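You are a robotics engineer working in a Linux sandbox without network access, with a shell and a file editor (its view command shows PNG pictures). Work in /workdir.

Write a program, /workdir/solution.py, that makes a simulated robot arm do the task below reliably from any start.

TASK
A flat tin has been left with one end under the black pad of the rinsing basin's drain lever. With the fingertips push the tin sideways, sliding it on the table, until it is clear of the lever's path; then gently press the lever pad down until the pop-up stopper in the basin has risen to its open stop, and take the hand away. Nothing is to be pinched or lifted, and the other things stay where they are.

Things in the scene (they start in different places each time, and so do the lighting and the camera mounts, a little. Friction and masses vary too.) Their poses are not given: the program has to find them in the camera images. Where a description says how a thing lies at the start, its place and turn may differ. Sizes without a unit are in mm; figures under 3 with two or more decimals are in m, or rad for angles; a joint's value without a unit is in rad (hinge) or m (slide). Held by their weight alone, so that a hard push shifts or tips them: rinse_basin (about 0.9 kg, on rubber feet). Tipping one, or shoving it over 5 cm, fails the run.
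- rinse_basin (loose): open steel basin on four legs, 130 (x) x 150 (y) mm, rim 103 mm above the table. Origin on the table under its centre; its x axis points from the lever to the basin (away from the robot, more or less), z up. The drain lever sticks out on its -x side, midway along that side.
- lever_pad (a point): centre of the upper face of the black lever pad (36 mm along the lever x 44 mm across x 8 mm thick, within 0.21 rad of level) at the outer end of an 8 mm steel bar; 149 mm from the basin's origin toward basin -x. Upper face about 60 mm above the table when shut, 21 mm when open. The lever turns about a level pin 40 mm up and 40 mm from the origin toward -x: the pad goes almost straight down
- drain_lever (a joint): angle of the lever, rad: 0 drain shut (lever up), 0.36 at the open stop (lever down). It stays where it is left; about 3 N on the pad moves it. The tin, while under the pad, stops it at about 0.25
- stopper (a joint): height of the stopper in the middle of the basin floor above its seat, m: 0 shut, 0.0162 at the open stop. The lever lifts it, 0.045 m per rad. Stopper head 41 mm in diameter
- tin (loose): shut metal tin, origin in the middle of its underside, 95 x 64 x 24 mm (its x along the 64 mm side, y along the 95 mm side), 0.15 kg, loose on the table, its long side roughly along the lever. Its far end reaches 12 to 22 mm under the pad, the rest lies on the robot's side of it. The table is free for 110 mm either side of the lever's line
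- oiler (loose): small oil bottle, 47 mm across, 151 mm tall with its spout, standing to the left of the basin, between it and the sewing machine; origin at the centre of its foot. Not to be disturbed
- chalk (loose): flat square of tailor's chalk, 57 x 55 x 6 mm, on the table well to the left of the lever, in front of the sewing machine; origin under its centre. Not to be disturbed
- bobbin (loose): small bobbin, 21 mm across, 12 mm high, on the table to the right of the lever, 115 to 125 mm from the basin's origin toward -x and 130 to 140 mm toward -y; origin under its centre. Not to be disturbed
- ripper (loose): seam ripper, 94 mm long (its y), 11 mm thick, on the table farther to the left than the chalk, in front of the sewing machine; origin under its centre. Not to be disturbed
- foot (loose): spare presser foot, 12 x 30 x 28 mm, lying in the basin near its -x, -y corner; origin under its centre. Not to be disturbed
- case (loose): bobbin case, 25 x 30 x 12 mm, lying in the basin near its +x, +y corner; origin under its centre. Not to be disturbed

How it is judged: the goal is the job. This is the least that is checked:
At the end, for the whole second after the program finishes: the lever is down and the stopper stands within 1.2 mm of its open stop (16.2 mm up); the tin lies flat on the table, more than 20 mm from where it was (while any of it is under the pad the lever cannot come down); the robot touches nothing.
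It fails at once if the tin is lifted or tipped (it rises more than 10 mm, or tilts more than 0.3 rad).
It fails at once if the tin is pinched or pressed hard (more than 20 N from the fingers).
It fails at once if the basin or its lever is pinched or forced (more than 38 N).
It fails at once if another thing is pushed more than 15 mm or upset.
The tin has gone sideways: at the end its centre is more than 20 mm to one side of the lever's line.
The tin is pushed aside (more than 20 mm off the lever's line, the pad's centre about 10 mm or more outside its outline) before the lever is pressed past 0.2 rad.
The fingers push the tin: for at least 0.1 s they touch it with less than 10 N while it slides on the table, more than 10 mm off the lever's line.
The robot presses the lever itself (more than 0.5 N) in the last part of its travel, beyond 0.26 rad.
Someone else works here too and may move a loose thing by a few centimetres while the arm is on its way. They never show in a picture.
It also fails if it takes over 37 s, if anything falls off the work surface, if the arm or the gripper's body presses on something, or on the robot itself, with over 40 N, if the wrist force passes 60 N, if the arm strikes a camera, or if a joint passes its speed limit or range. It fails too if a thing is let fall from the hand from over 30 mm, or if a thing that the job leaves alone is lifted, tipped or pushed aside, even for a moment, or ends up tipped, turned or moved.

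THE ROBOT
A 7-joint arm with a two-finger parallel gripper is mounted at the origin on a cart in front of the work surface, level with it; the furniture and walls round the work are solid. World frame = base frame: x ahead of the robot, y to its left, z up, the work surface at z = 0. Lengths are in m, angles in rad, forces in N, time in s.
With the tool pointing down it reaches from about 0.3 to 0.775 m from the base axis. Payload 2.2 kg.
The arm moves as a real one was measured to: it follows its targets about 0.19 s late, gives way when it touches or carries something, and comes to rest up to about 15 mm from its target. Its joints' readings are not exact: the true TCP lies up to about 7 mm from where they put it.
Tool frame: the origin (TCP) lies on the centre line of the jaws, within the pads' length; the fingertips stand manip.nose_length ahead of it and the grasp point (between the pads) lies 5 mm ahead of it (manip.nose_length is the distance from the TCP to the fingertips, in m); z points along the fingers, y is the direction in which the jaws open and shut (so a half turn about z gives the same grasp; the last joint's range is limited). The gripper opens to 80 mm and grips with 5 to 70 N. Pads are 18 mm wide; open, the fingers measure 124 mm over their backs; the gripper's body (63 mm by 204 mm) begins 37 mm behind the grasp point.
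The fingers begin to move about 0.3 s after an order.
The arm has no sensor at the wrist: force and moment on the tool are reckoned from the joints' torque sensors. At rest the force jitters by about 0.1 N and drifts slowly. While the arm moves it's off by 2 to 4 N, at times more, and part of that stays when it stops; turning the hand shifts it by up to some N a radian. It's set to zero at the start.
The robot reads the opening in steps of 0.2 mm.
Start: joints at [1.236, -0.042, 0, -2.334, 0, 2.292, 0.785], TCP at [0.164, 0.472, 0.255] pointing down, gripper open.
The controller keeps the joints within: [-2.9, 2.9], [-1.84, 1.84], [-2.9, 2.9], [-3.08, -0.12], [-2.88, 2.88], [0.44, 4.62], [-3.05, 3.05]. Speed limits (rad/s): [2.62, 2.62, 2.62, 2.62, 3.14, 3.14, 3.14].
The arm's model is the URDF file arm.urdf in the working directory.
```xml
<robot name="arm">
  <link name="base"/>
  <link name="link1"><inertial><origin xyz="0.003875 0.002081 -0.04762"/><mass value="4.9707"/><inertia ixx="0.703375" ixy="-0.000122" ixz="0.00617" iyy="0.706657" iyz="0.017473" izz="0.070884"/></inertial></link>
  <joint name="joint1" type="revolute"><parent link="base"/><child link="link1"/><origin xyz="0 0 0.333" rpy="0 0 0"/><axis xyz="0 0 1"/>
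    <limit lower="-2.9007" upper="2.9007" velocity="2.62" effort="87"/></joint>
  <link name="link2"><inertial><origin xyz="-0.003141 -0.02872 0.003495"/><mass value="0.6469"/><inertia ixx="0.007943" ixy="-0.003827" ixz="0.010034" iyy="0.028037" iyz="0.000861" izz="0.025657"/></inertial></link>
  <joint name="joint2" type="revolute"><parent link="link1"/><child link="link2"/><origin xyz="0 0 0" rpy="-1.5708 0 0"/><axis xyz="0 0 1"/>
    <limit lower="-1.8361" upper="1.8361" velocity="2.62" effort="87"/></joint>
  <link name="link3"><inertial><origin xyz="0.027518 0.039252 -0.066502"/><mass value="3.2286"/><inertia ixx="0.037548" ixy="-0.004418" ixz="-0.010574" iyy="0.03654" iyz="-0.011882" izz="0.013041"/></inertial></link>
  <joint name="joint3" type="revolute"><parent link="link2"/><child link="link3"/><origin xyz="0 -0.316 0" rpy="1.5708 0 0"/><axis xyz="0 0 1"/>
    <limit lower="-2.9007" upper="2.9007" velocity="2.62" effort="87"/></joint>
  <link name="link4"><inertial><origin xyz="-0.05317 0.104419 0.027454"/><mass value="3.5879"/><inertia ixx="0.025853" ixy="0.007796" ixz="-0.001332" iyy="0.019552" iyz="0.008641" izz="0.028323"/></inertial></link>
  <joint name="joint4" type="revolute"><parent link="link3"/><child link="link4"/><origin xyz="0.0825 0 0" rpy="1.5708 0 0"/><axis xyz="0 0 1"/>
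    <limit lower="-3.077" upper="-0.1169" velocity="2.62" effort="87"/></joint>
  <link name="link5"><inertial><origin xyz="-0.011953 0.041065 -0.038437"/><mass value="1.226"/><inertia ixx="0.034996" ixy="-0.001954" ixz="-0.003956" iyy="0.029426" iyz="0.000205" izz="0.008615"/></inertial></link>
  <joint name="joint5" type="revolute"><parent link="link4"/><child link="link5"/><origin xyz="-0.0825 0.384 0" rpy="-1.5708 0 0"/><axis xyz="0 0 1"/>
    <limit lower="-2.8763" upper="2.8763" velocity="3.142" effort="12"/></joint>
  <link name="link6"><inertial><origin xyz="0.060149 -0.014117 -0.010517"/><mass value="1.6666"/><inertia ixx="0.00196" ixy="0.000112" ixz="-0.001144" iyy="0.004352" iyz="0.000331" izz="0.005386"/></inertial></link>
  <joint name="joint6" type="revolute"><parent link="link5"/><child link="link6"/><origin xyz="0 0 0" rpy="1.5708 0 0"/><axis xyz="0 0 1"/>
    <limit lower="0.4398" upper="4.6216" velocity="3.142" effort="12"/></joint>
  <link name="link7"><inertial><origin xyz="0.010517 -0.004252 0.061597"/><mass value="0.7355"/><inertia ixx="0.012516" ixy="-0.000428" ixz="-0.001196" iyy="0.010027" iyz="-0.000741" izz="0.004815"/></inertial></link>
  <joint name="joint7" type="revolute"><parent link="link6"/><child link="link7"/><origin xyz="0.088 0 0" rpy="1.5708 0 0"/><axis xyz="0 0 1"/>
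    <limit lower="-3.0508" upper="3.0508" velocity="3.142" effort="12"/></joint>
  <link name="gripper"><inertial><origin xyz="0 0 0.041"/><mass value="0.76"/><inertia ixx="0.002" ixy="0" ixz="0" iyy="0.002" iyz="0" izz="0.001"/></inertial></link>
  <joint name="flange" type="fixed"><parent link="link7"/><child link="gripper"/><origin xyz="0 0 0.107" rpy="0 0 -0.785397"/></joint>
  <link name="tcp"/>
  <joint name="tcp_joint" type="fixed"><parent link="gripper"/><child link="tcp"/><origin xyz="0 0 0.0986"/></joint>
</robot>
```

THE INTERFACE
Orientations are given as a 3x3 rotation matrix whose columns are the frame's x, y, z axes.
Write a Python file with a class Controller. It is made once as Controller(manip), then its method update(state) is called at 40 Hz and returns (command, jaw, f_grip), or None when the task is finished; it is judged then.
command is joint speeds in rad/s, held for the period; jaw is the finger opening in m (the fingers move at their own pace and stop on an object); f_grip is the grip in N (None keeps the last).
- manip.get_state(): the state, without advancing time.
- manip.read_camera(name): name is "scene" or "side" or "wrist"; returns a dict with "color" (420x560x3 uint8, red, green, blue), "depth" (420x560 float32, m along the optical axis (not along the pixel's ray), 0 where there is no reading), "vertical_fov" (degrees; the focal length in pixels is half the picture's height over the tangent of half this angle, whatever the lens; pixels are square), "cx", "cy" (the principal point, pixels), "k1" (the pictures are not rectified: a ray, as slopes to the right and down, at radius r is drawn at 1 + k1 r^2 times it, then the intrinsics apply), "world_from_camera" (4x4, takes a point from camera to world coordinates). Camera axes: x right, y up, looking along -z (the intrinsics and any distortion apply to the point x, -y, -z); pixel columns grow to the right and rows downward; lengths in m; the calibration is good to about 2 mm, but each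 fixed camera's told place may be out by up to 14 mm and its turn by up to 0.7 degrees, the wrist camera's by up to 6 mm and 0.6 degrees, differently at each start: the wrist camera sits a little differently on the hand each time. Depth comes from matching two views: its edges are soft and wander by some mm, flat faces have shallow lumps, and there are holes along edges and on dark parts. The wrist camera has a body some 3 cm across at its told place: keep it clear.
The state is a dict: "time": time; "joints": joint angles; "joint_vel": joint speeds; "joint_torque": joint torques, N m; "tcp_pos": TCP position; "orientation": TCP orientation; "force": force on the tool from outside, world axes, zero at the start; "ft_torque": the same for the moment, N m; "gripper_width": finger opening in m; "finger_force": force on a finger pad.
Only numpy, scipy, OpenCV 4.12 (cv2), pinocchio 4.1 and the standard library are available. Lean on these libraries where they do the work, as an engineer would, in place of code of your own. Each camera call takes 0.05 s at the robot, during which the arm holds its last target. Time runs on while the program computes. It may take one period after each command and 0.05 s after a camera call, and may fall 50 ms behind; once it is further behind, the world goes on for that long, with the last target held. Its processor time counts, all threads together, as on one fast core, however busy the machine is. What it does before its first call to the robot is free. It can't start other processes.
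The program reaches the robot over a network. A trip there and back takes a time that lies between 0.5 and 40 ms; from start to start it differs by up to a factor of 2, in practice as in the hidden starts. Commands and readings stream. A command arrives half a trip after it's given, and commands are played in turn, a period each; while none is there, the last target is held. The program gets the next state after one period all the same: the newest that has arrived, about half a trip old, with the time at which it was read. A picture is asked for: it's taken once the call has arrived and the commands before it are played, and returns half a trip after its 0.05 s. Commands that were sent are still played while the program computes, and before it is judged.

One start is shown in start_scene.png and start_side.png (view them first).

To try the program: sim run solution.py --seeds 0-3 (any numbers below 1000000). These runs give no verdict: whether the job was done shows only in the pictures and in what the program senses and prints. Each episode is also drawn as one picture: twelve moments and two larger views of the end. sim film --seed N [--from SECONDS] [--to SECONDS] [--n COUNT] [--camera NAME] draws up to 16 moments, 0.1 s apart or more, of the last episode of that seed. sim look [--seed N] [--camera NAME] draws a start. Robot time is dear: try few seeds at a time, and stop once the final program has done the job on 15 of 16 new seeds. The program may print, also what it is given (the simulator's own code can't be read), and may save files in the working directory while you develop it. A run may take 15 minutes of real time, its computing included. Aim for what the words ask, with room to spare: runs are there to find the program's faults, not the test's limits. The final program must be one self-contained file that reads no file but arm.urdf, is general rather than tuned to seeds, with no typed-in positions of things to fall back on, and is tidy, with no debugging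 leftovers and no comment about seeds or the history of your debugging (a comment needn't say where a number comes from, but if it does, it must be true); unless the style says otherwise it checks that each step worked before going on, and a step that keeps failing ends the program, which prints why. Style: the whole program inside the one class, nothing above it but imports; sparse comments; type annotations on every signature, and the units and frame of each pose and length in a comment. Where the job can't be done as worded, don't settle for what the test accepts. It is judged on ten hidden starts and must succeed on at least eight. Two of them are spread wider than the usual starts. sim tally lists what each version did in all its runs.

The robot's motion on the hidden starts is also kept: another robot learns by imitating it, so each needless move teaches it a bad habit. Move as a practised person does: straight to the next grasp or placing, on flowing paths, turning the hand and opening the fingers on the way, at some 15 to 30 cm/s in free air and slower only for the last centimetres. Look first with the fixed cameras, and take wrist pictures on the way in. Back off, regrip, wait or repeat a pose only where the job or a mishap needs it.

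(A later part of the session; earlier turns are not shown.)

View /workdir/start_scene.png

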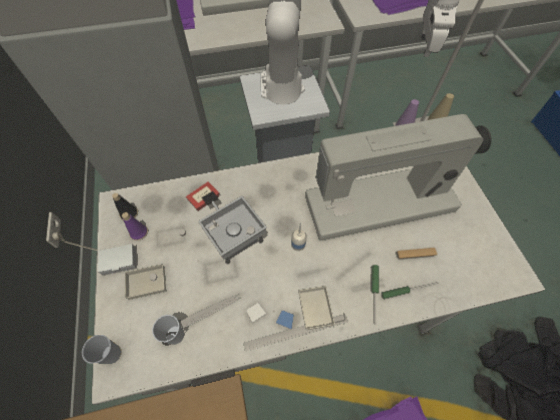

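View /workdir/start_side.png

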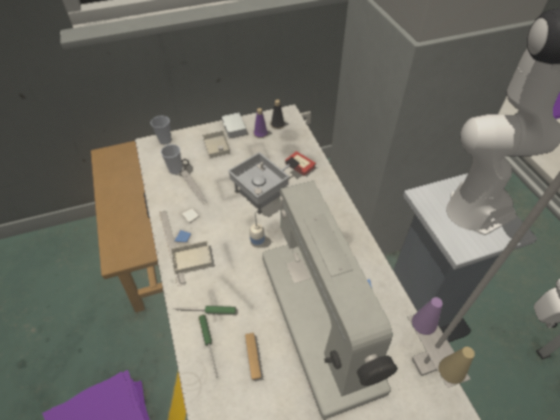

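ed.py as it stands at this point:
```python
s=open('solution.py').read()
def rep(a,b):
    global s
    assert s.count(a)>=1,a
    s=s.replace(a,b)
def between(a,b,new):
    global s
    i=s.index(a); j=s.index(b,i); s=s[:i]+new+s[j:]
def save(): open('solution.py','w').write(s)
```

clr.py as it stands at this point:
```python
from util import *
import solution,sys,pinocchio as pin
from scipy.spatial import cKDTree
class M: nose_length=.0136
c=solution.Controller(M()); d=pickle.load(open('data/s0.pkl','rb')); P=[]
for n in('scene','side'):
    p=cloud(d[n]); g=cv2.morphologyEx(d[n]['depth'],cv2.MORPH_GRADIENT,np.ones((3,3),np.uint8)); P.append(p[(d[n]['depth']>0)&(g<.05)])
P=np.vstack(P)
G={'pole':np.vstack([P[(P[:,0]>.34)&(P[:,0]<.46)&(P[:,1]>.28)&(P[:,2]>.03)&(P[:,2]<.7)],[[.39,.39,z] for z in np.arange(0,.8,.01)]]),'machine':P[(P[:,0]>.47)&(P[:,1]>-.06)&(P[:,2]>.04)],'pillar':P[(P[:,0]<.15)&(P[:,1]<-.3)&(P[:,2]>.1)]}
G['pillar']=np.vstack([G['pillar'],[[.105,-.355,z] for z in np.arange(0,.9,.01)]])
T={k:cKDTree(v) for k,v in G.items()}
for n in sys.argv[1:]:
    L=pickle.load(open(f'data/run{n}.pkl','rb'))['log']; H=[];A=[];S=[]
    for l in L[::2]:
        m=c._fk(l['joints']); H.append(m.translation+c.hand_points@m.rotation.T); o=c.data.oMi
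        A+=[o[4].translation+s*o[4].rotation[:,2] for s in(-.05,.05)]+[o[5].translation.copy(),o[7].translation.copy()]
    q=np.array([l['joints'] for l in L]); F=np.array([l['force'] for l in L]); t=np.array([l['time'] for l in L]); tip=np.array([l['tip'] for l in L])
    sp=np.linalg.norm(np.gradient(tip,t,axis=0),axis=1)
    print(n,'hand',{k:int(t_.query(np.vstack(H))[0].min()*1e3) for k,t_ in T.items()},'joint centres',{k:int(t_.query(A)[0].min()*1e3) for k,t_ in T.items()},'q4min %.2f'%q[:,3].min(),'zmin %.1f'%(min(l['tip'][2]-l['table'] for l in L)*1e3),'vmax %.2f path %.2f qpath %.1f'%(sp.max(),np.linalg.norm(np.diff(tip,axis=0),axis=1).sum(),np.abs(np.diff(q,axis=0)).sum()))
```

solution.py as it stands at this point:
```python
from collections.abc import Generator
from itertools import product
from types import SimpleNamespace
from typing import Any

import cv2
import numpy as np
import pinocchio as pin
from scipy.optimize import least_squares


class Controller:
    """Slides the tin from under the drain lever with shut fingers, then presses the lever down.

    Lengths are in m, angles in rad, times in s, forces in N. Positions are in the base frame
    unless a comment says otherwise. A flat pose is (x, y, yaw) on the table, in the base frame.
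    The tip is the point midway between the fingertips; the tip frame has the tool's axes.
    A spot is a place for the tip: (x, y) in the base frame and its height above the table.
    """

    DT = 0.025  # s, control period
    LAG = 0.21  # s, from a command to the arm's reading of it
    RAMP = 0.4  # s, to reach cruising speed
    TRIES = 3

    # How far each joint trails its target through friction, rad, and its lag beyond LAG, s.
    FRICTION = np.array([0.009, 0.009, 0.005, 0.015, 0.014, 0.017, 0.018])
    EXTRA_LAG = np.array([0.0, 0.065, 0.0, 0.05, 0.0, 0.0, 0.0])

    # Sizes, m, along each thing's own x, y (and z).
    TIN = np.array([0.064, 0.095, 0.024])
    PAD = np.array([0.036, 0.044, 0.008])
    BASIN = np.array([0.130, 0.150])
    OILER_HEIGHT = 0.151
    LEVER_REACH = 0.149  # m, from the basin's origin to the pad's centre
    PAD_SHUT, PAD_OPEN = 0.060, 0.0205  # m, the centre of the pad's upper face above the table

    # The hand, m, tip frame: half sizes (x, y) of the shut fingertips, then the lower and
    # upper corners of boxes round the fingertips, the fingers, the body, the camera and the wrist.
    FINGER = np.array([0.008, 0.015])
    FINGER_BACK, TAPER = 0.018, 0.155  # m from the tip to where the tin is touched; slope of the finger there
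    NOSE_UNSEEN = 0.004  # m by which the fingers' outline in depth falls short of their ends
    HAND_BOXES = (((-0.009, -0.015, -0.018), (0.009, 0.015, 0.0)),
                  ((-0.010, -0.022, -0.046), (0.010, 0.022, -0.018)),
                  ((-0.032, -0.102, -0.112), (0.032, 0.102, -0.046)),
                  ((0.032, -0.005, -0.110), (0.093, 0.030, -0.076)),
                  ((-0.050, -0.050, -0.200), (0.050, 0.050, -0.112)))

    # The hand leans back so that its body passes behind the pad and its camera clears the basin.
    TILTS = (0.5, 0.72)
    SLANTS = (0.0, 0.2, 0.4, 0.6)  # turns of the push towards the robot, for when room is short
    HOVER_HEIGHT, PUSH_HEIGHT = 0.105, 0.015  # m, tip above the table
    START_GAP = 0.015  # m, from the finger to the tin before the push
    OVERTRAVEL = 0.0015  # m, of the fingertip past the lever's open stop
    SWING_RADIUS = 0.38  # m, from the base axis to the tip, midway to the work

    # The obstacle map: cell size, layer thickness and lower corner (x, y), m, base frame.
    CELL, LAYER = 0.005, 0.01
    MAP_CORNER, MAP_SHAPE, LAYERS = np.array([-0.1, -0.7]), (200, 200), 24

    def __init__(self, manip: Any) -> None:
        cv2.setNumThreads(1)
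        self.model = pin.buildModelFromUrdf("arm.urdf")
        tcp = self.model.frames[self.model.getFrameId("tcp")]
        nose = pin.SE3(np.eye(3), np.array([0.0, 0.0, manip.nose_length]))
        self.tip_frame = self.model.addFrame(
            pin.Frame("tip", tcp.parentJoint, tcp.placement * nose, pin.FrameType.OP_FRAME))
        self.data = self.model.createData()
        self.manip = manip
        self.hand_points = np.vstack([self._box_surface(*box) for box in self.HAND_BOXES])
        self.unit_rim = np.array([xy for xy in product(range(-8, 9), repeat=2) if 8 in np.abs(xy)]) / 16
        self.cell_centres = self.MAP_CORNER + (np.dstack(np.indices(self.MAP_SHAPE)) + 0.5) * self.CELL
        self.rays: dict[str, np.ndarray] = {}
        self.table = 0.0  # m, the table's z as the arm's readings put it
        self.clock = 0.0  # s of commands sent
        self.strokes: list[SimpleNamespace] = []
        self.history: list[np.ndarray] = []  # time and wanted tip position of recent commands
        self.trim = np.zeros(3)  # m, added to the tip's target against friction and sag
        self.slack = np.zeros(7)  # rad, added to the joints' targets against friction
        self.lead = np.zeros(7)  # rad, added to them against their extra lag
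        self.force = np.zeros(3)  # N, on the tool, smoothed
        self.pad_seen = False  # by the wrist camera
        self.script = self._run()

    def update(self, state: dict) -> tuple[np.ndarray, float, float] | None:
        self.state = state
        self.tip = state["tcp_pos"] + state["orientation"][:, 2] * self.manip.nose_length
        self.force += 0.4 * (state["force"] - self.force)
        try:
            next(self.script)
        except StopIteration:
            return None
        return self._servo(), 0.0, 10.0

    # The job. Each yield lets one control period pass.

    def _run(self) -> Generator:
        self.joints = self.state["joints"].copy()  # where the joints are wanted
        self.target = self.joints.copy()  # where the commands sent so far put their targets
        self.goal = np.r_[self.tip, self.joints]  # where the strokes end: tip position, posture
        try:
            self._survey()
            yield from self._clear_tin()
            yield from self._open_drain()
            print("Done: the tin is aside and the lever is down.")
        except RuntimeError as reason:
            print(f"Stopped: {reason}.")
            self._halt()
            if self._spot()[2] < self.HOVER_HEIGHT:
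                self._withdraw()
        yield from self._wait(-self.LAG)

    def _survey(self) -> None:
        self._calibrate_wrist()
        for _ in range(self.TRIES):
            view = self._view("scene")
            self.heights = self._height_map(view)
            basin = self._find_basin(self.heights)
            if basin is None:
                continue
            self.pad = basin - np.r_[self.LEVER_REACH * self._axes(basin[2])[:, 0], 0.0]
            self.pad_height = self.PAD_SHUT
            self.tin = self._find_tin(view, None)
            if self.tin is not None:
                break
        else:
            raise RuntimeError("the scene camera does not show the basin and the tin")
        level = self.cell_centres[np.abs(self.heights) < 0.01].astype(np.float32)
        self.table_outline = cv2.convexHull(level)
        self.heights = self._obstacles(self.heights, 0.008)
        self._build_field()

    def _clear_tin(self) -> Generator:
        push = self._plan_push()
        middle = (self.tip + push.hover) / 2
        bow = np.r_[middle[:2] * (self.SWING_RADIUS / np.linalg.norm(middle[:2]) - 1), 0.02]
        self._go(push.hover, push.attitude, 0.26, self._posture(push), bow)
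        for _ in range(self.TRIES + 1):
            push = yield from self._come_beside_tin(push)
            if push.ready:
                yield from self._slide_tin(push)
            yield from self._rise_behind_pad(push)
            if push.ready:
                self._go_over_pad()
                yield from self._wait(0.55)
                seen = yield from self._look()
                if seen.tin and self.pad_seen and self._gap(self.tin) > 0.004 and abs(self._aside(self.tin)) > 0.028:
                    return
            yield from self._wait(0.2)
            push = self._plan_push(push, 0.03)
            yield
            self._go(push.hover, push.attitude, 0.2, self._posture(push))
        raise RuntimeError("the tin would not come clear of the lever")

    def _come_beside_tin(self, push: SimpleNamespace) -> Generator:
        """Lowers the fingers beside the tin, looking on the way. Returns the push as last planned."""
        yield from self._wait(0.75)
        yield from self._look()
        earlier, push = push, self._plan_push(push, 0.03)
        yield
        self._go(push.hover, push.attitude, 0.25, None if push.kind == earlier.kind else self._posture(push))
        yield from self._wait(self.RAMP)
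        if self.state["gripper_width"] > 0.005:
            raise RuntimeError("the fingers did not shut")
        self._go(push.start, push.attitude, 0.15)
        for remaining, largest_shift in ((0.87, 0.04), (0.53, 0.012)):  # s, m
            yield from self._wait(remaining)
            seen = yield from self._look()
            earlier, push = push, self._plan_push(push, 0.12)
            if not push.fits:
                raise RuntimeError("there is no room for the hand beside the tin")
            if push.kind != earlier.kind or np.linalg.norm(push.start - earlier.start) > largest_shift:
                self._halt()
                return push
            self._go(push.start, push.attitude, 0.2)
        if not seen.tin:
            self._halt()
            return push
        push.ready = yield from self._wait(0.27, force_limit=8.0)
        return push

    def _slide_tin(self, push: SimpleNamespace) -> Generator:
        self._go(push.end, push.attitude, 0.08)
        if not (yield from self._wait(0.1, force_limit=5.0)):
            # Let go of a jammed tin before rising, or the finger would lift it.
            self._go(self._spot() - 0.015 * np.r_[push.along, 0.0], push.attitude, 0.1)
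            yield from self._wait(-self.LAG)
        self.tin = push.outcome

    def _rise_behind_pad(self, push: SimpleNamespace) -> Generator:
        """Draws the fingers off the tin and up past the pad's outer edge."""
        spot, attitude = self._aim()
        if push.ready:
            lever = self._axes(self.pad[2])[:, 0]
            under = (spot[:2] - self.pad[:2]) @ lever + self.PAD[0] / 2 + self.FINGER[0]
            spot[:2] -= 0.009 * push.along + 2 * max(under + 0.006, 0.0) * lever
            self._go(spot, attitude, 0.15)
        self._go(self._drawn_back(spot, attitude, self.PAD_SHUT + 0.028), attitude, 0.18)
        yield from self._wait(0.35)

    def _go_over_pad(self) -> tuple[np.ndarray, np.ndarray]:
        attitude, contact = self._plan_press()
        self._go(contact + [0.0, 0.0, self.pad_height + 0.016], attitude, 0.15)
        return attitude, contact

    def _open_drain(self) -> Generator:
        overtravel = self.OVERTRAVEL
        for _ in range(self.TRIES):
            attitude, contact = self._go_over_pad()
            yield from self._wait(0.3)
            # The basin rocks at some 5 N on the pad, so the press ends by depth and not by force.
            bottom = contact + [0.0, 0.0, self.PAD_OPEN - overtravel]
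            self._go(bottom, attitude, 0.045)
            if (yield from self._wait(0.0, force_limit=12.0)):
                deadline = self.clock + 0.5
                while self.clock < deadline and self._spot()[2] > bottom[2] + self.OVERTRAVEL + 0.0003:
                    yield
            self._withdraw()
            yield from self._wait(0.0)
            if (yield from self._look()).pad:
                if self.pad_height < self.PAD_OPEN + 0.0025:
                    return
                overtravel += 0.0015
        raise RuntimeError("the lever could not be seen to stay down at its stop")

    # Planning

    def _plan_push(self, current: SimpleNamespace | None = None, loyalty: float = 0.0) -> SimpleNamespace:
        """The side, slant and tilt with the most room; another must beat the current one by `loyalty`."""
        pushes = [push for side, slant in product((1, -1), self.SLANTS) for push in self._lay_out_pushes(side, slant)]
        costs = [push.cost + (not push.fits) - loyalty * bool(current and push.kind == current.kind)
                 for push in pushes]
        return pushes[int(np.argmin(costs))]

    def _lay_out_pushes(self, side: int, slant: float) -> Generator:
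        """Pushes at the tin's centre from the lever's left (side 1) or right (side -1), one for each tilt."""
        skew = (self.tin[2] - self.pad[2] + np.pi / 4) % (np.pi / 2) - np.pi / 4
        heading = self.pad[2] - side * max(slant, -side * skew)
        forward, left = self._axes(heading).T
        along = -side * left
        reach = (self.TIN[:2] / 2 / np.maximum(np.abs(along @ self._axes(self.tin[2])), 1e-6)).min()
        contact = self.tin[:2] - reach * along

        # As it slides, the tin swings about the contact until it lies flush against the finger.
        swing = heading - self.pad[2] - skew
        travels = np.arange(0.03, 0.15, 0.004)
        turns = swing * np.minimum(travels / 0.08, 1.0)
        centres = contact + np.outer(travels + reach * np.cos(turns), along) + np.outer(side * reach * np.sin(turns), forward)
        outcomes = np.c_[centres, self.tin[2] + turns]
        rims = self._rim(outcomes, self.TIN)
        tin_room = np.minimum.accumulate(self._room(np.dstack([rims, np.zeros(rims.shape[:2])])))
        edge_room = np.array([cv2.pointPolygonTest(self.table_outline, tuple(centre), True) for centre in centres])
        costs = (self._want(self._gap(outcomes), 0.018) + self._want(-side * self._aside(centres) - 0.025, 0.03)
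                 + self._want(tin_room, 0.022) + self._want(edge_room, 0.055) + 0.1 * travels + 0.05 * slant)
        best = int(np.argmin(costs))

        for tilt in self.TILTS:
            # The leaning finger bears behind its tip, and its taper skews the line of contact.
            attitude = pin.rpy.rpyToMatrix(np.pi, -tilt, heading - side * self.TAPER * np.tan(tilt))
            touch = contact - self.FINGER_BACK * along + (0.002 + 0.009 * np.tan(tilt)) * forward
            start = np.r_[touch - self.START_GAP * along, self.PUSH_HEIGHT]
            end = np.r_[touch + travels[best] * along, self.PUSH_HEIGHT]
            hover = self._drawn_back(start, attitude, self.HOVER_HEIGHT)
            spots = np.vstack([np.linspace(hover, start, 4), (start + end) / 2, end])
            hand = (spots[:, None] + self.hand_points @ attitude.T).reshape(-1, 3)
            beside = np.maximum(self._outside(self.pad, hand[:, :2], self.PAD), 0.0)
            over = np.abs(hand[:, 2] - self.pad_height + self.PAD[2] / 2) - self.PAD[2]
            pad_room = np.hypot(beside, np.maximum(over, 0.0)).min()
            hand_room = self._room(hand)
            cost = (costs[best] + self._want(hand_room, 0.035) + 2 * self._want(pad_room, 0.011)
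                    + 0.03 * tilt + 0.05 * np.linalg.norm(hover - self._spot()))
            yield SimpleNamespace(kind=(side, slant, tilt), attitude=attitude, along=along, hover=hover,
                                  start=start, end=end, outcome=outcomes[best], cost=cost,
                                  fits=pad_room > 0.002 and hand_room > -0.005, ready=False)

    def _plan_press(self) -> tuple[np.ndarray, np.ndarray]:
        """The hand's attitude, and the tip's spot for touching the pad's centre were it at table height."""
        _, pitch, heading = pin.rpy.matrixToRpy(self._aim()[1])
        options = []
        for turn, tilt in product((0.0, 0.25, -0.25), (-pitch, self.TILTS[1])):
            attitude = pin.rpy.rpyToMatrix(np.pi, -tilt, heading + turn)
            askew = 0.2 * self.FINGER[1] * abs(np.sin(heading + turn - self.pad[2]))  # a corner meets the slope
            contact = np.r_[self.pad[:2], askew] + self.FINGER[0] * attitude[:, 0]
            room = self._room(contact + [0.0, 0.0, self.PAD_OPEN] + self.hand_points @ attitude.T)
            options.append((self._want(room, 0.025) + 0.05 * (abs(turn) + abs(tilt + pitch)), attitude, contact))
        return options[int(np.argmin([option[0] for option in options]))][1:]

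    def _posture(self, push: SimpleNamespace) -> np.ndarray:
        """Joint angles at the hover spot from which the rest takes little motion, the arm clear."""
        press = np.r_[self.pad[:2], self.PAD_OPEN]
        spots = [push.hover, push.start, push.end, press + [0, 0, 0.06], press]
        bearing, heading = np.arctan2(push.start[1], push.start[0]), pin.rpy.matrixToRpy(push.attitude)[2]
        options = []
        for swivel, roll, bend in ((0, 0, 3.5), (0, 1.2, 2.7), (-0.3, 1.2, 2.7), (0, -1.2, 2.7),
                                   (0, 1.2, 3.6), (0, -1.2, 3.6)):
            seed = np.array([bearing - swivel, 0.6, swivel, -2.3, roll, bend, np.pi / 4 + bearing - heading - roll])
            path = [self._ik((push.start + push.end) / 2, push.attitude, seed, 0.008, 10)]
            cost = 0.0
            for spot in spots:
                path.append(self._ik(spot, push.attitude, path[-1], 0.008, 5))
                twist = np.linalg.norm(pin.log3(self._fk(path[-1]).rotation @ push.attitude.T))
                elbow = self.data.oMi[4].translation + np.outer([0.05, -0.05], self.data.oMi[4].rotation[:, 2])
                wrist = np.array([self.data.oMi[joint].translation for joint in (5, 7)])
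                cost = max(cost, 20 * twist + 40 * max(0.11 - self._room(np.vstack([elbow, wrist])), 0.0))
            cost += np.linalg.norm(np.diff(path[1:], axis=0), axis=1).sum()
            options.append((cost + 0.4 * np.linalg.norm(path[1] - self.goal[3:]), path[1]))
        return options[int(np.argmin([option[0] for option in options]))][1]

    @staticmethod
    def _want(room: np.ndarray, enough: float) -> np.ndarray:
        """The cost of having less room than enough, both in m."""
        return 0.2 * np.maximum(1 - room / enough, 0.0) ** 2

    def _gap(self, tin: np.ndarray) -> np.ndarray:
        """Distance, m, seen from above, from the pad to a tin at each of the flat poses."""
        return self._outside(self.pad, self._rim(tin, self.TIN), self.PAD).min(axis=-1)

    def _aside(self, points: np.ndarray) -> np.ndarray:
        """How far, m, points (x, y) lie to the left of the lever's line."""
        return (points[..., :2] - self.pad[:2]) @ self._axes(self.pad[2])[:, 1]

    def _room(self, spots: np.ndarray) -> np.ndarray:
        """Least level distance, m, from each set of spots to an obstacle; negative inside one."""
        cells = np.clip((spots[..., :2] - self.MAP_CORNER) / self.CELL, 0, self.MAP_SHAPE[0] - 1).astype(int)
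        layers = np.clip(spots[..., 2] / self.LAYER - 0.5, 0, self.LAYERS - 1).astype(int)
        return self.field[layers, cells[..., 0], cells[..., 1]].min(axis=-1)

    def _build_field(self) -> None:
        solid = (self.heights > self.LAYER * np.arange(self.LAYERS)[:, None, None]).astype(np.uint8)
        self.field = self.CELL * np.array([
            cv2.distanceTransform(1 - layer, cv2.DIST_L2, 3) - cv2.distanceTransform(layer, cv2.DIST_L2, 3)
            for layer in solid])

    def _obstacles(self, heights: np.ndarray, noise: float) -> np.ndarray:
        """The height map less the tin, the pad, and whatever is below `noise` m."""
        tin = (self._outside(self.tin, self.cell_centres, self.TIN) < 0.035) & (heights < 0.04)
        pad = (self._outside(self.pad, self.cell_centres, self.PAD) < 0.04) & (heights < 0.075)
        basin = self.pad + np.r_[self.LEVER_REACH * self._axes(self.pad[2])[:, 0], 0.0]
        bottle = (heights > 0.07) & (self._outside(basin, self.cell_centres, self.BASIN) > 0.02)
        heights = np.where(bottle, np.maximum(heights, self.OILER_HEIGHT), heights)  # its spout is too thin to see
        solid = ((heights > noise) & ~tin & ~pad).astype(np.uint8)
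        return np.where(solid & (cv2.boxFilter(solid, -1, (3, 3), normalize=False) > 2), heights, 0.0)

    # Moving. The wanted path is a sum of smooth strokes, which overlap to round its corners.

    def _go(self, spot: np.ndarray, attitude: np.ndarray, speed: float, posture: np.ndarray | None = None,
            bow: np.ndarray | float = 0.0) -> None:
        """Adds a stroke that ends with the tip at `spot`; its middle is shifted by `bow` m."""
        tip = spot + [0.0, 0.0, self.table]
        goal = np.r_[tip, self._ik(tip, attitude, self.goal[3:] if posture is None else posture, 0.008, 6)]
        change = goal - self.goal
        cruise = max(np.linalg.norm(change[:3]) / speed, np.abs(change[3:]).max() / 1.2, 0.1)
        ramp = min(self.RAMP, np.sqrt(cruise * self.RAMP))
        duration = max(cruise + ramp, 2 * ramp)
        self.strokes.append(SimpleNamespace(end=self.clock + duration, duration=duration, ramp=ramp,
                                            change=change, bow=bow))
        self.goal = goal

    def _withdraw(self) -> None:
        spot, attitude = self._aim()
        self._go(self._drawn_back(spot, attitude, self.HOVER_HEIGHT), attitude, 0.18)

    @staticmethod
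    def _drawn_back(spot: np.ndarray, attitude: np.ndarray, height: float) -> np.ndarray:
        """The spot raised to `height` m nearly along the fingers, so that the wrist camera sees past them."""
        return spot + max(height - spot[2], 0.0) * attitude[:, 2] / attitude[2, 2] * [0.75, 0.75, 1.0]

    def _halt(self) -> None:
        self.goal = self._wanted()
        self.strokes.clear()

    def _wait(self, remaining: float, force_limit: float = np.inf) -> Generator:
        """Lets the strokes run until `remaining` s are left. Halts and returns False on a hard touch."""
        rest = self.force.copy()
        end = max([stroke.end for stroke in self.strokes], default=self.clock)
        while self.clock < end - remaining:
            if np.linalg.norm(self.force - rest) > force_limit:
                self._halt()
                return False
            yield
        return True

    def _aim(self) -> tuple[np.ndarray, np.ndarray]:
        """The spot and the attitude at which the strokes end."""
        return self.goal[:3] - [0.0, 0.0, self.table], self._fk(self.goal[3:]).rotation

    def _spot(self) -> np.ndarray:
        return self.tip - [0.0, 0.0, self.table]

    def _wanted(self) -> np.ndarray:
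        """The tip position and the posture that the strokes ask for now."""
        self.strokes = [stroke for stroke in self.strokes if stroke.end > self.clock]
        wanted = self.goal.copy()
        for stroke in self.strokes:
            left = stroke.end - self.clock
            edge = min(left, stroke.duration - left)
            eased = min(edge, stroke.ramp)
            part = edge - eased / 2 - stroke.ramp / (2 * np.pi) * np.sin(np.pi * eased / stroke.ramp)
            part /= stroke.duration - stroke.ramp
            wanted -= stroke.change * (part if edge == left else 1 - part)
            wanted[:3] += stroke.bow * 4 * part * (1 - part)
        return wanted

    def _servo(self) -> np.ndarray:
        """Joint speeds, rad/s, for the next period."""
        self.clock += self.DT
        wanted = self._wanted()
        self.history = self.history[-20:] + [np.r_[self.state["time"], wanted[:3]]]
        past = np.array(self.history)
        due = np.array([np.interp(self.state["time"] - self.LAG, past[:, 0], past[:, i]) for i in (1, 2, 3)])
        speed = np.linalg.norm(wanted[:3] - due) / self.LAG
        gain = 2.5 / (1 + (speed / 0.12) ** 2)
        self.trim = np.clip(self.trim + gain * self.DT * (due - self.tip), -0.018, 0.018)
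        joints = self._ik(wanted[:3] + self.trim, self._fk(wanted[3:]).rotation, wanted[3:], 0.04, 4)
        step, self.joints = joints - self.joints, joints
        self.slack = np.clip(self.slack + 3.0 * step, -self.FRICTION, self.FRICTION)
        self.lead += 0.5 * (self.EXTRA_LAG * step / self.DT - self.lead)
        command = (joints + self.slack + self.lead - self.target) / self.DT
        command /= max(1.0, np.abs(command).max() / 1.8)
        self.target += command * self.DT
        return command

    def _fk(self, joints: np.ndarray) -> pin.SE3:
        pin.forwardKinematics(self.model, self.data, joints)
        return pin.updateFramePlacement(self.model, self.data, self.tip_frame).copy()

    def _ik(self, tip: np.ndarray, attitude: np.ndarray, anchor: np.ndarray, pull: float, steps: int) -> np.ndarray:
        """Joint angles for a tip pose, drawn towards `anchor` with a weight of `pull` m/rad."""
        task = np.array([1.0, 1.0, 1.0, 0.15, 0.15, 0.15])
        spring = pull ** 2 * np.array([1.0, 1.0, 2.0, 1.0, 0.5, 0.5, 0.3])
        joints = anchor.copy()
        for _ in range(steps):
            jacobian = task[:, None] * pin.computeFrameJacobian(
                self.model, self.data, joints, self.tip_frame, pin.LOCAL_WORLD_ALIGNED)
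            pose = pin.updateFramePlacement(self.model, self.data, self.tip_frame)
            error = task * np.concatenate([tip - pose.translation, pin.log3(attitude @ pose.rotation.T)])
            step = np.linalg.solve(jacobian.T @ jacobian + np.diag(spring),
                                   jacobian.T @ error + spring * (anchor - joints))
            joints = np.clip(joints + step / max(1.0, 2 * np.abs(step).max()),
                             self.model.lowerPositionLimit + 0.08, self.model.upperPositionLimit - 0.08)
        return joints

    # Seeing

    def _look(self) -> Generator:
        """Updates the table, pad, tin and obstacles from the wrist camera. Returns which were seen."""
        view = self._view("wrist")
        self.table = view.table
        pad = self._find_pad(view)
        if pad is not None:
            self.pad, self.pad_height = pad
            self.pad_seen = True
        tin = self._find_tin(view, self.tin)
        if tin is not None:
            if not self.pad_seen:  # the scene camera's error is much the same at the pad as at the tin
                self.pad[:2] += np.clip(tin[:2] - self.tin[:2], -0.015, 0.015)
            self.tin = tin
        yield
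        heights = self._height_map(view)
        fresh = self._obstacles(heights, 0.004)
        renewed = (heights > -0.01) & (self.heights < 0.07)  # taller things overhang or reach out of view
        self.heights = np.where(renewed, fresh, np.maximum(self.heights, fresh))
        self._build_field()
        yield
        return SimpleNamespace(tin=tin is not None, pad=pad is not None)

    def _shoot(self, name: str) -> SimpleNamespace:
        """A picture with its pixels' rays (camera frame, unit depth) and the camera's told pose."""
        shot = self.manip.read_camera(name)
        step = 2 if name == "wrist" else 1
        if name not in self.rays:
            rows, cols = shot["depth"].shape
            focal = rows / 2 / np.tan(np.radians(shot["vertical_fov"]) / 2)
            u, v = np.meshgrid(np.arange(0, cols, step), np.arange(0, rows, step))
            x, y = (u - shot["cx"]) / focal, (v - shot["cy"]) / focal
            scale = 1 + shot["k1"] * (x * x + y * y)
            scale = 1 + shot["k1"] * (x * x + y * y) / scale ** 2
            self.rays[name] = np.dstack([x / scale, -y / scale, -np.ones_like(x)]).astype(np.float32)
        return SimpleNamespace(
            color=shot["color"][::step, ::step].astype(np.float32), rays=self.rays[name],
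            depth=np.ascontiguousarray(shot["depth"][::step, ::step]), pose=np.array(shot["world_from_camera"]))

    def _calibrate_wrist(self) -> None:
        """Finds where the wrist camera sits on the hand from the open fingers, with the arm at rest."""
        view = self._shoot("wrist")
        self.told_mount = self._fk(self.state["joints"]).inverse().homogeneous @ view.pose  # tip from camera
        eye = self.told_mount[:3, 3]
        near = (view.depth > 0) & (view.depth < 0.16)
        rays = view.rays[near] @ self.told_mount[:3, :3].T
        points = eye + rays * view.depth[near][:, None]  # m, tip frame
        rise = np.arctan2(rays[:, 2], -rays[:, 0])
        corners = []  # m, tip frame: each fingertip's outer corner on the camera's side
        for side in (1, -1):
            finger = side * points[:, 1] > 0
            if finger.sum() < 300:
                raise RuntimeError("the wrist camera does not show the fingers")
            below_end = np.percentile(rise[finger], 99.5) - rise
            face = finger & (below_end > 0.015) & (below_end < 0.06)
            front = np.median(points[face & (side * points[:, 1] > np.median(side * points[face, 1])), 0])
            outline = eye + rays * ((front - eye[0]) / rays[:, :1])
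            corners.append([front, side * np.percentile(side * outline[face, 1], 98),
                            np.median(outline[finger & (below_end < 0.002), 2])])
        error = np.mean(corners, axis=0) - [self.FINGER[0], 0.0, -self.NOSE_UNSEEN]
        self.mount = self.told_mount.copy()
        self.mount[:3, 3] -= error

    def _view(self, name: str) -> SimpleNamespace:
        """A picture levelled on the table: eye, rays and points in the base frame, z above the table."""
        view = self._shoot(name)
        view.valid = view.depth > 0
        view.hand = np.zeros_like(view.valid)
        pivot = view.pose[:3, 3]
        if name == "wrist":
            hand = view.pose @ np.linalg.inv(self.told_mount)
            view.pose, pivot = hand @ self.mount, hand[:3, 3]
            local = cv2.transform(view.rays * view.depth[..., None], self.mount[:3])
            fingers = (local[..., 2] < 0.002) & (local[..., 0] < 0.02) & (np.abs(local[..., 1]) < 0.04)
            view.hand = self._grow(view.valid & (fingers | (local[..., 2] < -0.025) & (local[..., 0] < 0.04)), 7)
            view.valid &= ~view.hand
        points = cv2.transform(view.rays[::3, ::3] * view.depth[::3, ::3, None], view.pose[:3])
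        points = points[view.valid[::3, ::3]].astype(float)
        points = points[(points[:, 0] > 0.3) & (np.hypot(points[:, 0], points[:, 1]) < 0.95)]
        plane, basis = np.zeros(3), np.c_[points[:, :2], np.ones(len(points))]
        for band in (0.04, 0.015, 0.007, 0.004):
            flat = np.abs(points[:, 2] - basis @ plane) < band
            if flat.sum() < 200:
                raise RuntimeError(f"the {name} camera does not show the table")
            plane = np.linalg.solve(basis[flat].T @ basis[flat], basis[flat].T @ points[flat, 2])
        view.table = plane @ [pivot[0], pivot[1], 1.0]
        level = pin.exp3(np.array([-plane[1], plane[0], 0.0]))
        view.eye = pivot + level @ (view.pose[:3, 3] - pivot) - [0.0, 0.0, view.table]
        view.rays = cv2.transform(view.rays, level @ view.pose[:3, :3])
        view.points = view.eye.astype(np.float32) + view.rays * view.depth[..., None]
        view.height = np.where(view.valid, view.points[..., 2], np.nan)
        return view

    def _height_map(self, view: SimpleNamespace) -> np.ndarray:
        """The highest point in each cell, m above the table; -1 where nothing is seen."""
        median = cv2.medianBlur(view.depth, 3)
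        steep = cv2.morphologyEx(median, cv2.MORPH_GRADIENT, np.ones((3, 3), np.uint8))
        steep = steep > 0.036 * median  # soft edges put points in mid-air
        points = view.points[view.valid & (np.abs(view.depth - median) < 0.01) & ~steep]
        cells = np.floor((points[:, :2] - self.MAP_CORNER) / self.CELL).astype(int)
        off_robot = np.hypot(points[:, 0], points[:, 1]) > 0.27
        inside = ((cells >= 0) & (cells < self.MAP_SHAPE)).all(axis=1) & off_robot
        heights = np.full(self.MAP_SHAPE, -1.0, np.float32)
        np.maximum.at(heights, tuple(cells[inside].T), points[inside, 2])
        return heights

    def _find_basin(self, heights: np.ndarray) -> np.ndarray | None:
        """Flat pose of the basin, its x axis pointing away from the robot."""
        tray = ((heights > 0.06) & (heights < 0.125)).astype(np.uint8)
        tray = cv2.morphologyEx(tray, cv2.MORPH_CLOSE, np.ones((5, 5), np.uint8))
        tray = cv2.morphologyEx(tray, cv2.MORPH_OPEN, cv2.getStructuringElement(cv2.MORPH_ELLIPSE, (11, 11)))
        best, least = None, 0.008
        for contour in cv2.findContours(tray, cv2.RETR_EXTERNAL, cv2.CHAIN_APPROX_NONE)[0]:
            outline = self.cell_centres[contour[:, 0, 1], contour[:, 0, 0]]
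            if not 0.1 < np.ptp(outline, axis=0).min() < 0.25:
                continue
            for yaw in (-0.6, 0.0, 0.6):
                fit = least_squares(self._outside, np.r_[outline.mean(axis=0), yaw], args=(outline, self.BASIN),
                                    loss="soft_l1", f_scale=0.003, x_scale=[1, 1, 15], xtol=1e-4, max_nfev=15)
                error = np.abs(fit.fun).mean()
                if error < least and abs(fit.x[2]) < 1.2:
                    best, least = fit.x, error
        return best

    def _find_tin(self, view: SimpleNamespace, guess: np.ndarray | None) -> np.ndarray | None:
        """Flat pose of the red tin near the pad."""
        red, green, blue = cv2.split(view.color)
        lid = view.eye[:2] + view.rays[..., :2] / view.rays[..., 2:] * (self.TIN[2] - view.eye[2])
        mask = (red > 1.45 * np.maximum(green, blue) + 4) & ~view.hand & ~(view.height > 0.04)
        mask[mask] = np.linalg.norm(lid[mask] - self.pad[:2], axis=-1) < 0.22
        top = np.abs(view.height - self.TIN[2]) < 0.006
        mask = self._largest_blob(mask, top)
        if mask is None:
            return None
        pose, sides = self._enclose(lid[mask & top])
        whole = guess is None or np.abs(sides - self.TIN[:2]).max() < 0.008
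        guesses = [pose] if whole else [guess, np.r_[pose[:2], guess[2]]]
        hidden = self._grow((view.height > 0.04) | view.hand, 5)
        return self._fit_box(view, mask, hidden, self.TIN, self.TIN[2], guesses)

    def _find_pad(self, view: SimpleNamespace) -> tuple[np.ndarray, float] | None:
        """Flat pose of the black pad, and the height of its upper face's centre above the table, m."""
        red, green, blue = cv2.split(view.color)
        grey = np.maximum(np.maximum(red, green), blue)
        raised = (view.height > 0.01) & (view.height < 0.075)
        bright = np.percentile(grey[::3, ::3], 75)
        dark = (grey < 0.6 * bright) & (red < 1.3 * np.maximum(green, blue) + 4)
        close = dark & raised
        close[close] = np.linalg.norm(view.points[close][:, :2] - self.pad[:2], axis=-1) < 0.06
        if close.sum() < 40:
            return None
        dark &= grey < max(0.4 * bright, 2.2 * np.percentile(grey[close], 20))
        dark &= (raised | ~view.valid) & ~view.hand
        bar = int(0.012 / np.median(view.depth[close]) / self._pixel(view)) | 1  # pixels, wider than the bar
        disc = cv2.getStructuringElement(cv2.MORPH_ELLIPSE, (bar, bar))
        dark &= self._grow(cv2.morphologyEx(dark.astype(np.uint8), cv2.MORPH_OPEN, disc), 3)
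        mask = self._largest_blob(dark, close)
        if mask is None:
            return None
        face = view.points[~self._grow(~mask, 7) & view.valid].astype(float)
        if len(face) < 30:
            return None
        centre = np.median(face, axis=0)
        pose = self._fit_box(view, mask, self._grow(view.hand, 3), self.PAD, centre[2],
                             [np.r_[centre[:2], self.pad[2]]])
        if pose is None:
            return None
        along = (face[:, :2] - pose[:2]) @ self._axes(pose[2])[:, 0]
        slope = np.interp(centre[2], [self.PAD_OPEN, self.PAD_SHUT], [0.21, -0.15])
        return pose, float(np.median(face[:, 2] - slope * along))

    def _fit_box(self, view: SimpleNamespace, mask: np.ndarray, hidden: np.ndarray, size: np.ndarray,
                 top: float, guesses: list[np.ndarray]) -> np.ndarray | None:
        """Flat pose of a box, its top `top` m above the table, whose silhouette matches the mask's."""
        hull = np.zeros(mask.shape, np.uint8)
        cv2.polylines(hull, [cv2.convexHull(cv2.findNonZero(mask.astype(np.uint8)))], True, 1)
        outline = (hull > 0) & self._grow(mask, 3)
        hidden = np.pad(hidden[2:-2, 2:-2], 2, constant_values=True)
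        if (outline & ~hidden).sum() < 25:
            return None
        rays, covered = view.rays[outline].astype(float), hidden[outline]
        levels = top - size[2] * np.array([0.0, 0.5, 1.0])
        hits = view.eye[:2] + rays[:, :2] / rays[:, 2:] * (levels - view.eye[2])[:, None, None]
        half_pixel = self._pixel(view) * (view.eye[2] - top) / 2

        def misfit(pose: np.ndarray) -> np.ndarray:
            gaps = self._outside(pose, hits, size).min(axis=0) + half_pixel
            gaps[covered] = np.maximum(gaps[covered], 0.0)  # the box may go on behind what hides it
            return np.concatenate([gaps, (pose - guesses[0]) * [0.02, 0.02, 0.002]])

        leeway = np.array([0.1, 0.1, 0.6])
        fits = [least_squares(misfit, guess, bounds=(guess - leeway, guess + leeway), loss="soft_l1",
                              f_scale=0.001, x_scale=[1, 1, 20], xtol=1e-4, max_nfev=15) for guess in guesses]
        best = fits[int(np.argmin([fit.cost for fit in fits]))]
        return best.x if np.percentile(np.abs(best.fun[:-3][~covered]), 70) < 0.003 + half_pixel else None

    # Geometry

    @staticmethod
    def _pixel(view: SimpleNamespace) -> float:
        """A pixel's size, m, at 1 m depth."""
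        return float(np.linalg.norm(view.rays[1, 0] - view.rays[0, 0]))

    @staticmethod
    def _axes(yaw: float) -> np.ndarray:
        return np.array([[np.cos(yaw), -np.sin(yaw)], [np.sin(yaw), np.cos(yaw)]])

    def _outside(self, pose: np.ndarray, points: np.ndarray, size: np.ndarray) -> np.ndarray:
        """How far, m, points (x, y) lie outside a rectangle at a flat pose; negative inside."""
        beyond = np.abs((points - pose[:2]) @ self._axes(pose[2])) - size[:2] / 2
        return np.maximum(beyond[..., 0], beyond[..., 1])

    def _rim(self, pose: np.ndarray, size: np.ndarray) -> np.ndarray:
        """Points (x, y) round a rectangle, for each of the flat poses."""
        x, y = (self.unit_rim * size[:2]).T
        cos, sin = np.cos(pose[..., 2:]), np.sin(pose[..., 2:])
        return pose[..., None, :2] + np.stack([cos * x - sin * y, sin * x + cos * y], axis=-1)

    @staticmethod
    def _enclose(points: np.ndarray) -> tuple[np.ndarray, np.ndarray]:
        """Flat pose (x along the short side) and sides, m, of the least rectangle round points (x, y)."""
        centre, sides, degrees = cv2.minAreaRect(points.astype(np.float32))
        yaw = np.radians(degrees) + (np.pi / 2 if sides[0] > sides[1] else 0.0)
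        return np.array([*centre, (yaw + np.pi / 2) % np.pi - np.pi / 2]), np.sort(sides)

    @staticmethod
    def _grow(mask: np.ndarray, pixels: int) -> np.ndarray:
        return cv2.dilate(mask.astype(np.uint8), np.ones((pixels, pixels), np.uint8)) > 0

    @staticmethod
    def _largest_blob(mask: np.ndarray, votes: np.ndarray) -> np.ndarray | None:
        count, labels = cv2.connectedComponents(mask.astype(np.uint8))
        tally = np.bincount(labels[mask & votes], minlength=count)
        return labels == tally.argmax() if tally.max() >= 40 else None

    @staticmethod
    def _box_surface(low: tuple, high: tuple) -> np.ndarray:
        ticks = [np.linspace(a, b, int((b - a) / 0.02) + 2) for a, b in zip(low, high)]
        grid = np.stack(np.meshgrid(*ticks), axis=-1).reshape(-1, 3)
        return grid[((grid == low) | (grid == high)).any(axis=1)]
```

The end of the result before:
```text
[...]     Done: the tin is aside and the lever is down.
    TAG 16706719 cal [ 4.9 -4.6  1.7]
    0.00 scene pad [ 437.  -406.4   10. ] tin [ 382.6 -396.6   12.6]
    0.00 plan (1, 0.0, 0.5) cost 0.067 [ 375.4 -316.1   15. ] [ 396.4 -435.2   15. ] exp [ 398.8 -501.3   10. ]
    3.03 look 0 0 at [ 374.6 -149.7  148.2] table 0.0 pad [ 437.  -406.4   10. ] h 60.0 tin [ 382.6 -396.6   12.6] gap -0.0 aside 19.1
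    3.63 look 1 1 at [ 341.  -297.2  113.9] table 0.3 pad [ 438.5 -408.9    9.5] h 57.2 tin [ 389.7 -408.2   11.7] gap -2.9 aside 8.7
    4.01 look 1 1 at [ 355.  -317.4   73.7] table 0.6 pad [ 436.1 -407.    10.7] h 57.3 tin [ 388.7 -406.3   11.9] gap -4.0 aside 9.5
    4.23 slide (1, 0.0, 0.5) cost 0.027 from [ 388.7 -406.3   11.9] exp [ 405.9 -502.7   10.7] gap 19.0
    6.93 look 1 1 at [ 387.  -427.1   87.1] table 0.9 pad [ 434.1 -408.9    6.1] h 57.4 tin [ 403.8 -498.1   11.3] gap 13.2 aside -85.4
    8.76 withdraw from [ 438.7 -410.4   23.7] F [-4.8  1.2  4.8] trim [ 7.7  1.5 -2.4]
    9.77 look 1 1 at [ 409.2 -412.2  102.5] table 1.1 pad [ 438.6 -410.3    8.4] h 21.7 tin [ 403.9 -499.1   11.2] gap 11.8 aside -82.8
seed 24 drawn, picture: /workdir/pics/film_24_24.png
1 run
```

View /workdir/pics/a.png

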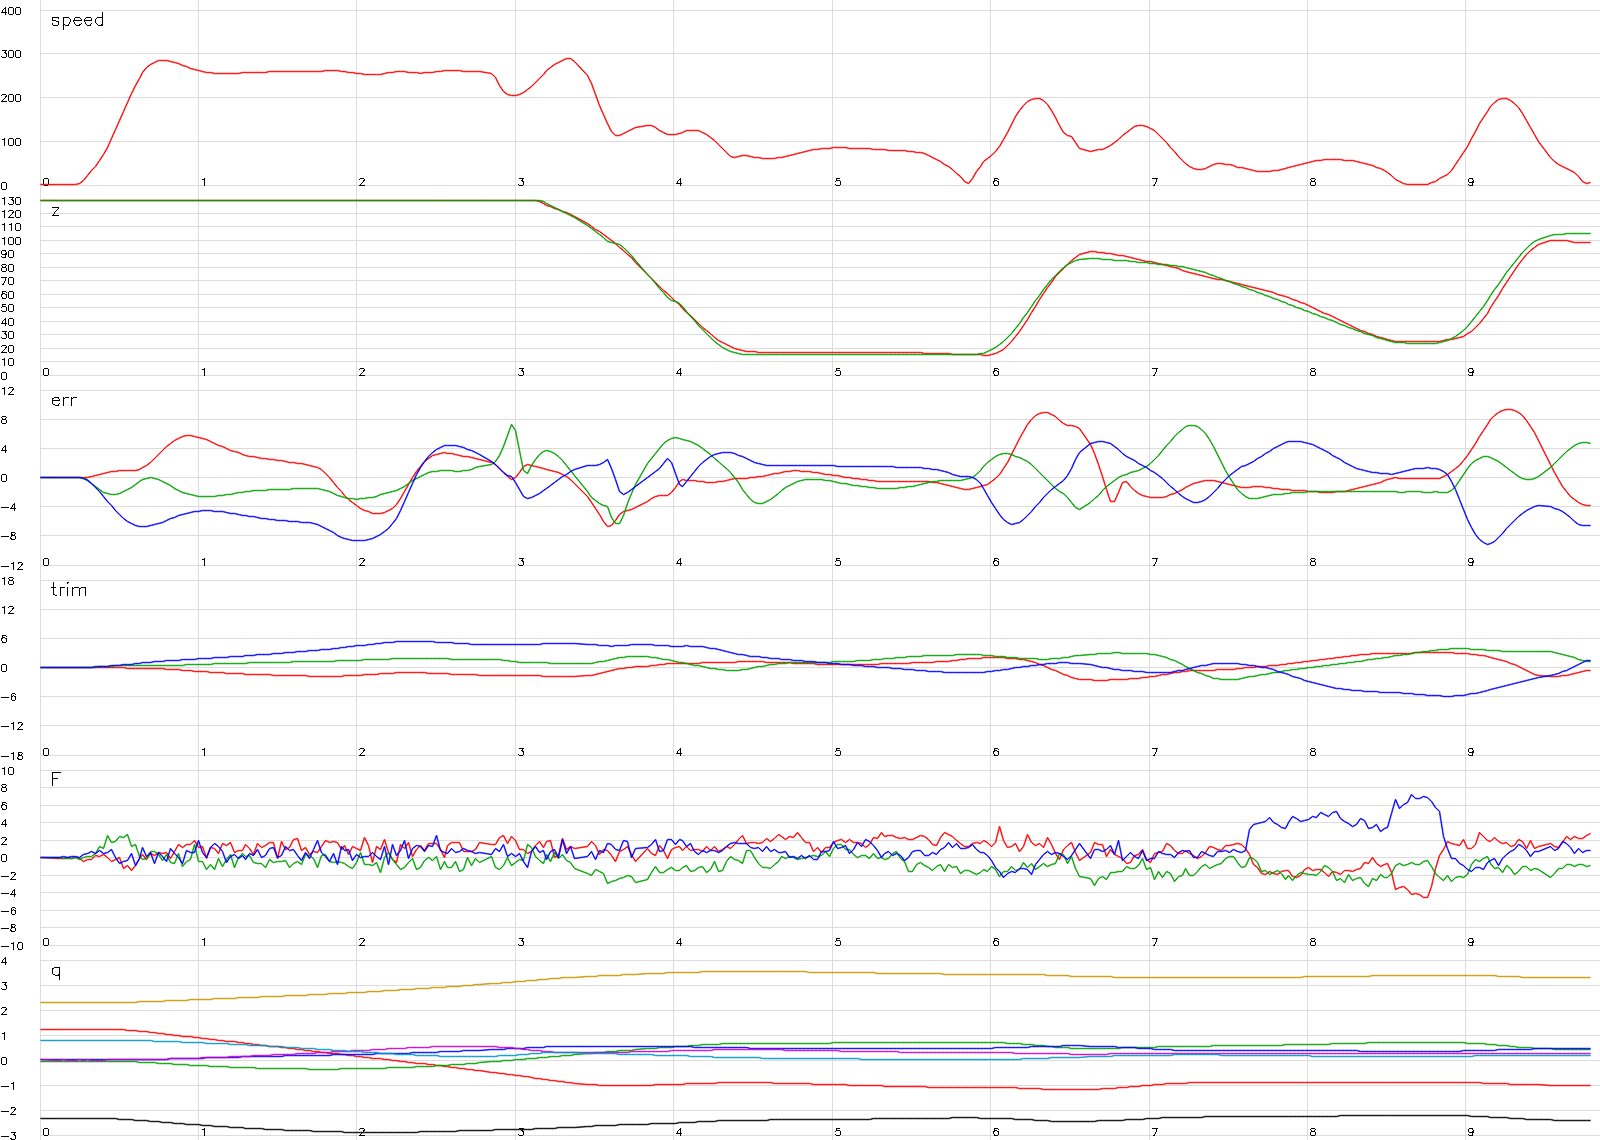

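```bash
cd /workdir; cat > kin.py <<'E'
import sys; a=sys.argv[1:]; sys.argv=sys.argv[:1]
exec(open('clr.py').read())
np.set_printoptions(precision=2,suppress=True,linewidth=200)
p=G['pole']; 
if not a:
  for z in np.arange(.1,.6,.05): k=p[(p[:,2]>z)&(p[:,2]<z+.05)]; print(round(z,2),len(k),k.min(0)[:2],k.max(0)[:2])
class M2:
    nose_length=0.0136
    def read_camera(s,n): return next(s.it)[2]
for n in '0 1 2 3 4 5 7 11 12 22 24'.split():
    R=pickle.load(open(f'data/run{n}.pkl','rb')); m=M2(); m.it=iter(R['pics']); c=solution.Controller(m); st=dict(R['log'][0])
    out=[];A=[];Q=[]
    for i in range(200):
        try: c.update(st)
        except Exception as e: break
        M_=c._fk(c.joints); st.update(time=i*.025,tcp_pos=M_.translation-M_.rotation[:,2]*.0136,orientation=M_.rotation); c.trim[:]=0
        H=M_.translation+c.hand_points@M_.rotation.T; d=T['pole'].query(H)[0]; o=c.data.oMi
        out.append((d.min(),i*.025,*c.hand_points[d.argmin()],*H[d.argmin()])); Q.append(c.joints)
        A.append(T['pillar'].query([o[4].translation+s*o[4].rotation[:,2] for s in(-.05,.05)])[0].min())
    Q=np.array(Q); print(n,np.array(min(out))*[1e3,1,1,1,1,1,1,1],'q4',Q[:,3].min().round(2),'elbow',int(min(A[:130])*1e3),Q[min(130,len(Q)-1)])
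E
python3 kin.py 2>&1 | grep -v -e Stopped -e Done
```

```text
0.1 1055 [0.37 0.32] [0.42 0.48]
0.15 575 [0.39 0.31] [0.42 0.48]
0.2 422 [0.39 0.32] [0.42 0.47]
0.25 6 [0.39 0.39] [0.39 0.39]
0.3 17 [0.39 0.39] [0.4 0.4]
0.35 14 [0.39 0.39] [0.4 0.4]
0.4 30 [0.39 0.39] [0.4  0.39]
0.45 44 [0.39 0.39] [0.4  0.39]
0.5 72 [0.39 0.39] [0.4 0.4]
0.55 51 [0.39 0.39] [0.4  0.39]
0 [34.22  0.8   0.03  0.1  -0.05  0.37  0.31  0.25] q4 -2.85 elbow 278 [-0.04  0.13 -0.3  -2.55  1.69  2.92 -1.12]
1 [60.79  0.9   0.09  0.03 -0.08  0.34  0.36  0.31] q4 -3.0 elbow 263 [-0.2   0.24 -0.19 -2.9  -0.48  3.83  0.81]
2 [34.36  0.8   0.03  0.1  -0.05  0.37  0.31  0.25] q4 -2.81 elbow 265 [-0.12  0.2  -0.35 -2.47  1.43  2.79 -1.06]
3 [33.61  0.8   0.03  0.1  -0.05  0.37  0.31  0.25] q4 -2.85 elbow 286 [ 0.03  0.1  -0.29 -2.59  1.63  2.88 -1.16]
4 [60.96  0.9   0.09  0.03 -0.08  0.33  0.36  0.32] q4 -2.98 elbow 207 [-0.53  0.38 -0.19 -2.58 -1.04  3.76  1.05]
5 [49.67  0.88  0.09  0.03 -0.08  0.35  0.37  0.3 ] q4 -2.88 elbow 223 [-0.95  0.22  0.58 -2.69  0.27  3.33  0.31]
7 [24.75  0.8   0.03  0.1  -0.05  0.38  0.31  0.25] q4 -2.86 elbow 268 [-0.19  0.07 -0.35 -2.64  1.48  2.8  -1.21]
11 [25.68  0.75  0.03  0.1  -0.05  0.38  0.31  0.25] q4 -2.82 elbow 261 [-0.32  0.09 -0.39 -2.61  1.98  2.69 -1.54]
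12 [46.72  0.9   0.09  0.03 -0.08  0.35  0.37  0.31] q4 -2.95 elbow 234 [-0.78  0.15  0.08 -2.75 -0.74  3.4   1.06]
22 [32.08  0.83  0.03  0.1  -0.05  0.37  0.31  0.25] q4 -2.73 elbow 254 [-0.23  0.22 -0.32 -2.42  1.12  2.58 -1.19]
24 [24.11  0.8   0.03  0.1  -0.05  0.38  0.31  0.25] q4 -2.81 elbow 261 [-0.36  0.07 -0.3  -2.63  1.3   2.71 -1.25]
```

```bash
cd /workdir; python3 - <<'E'
from ed import *
between("        bow = np.r_[middle","        for _ in range(self.TRIES + 1)",'''        outward = middle[:2] * (self.SWING_RADIUS / np.linalg.norm(middle[:2]) - 1)
        bows = np.array([[0.0, 0.0, 0.03], [*outward * 2, 0.0]])  # high at first, wide of the base only later
        self._go(push.hover, push.attitude, 0.26, self._posture(push), bows)
''')
rep("            bow: np.ndarray | float = 0.0) -> None:","            bows: np.ndarray | None = None) -> None:")
rep("its middle is shifted by `bow` m.","`bows` bend its first and second half, m.")
rep("change=change, bow=bow))","change=change, bows=np.zeros((2, 3)) if bows is None else bows))")
between("            wanted -= stroke.change","        return wanted",'''            done = 1 - part if edge == left else part
            wanted -= stroke.change * (1 - done)
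            wanted[:3] += 4 * done * (1 - done) * (np.array([2 - 2 * done, done]) @ stroke.bows)
''')
rep("np.array([2 - 2 * done, done]) @","np.array([1 - done, done]) @")
rep("[0.0, 0.0, 0.03], [*outward","[0.0, 0.0, 0.06], [*outward")
rep("max(0.11 - self._room","max(0.13 - self._room")
save()
E
sed -i "s/Q.append(c.joints)/Q.append(c.joints); RL.append(abs(M_.rotation[2,1])); MM.append(T['machine'].query(H)[0].min())/; s/out=\[\];A/RL=[];MM=[];out=[];A/; s/'elbow',/'roll',int(np.degrees(max(RL))),'mach',int(min(MM[:125])*1e3),'elbow',/" kin.py; python3 kin.py x 2>&1 | grep -v -e Stopped -e Done
```

```text
0 [62.14  0.8   0.03  0.1  -0.05  0.35  0.3   0.27] q4 -2.84 roll 18 mach 88 elbow 280 [-0.03  0.17 -0.29 -2.52  1.7   2.92 -1.11]
1 [73.24  0.9   0.09  0.03 -0.08  0.32  0.36  0.33] q4 -3.0 roll 5 mach 115 elbow 265 [-0.19  0.26 -0.19 -2.88 -0.47  3.83  0.82]
2 [63.42  0.88  0.09  0.03 -0.11  0.34  0.36  0.35] q4 -2.81 roll 17 mach 77 elbow 266 [-0.11  0.23 -0.34 -2.44  1.44  2.8  -1.05]
3 [56.87  0.83  0.03  0.1  -0.05  0.35  0.3   0.26] q4 -2.83 roll 18 mach 90 elbow 288 [ 0.04  0.13 -0.29 -2.57  1.64  2.88 -1.16]
4 [78.07  0.93  0.09  0.03 -0.08  0.32  0.35  0.33] q4 -2.97 roll 10 mach 90 elbow 208 [-0.51  0.4  -0.19 -2.56 -1.02  3.75  1.05]
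5 [69.93  0.9   0.09  0.03 -0.08  0.33  0.36  0.33] q4 -2.9 roll 5 mach 80 elbow 230 [-0.64  0.23  0.13 -2.66 -0.42  3.36  0.91]
7 [66.58  0.83  0.03  0.1  -0.05  0.34  0.29  0.27] q4 -2.82 roll 18 mach 88 elbow 267 [-0.16  0.11 -0.34 -2.6   1.5   2.8  -1.2 ]
11 [72.87  0.83  0.09  0.03 -0.11  0.32  0.36  0.35] q4 -2.83 roll 23 mach 91 elbow 255 [-0.28  0.15 -0.37 -2.54  2.04  2.71 -1.52]
12 [76.    0.93  0.09  0.03 -0.08  0.33  0.35  0.33] q4 -2.91 roll 9 mach 86 elbow 229 [-0.75  0.18  0.09 -2.71 -0.71  3.38  1.07]
22 [59.62  0.85  0.03  0.1  -0.05  0.35  0.3   0.27] q4 -2.74 roll 16 mach 62 elbow 254 [-0.22  0.24 -0.31 -2.4   1.13  2.58 -1.18]
24 [68.68  0.9   0.09  0.03 -0.11  0.33  0.35  0.35] q4 -2.78 roll 16 mach 76 elbow 257 [-0.33  0.11 -0.28 -2.59  1.33  2.72 -1.23]
```

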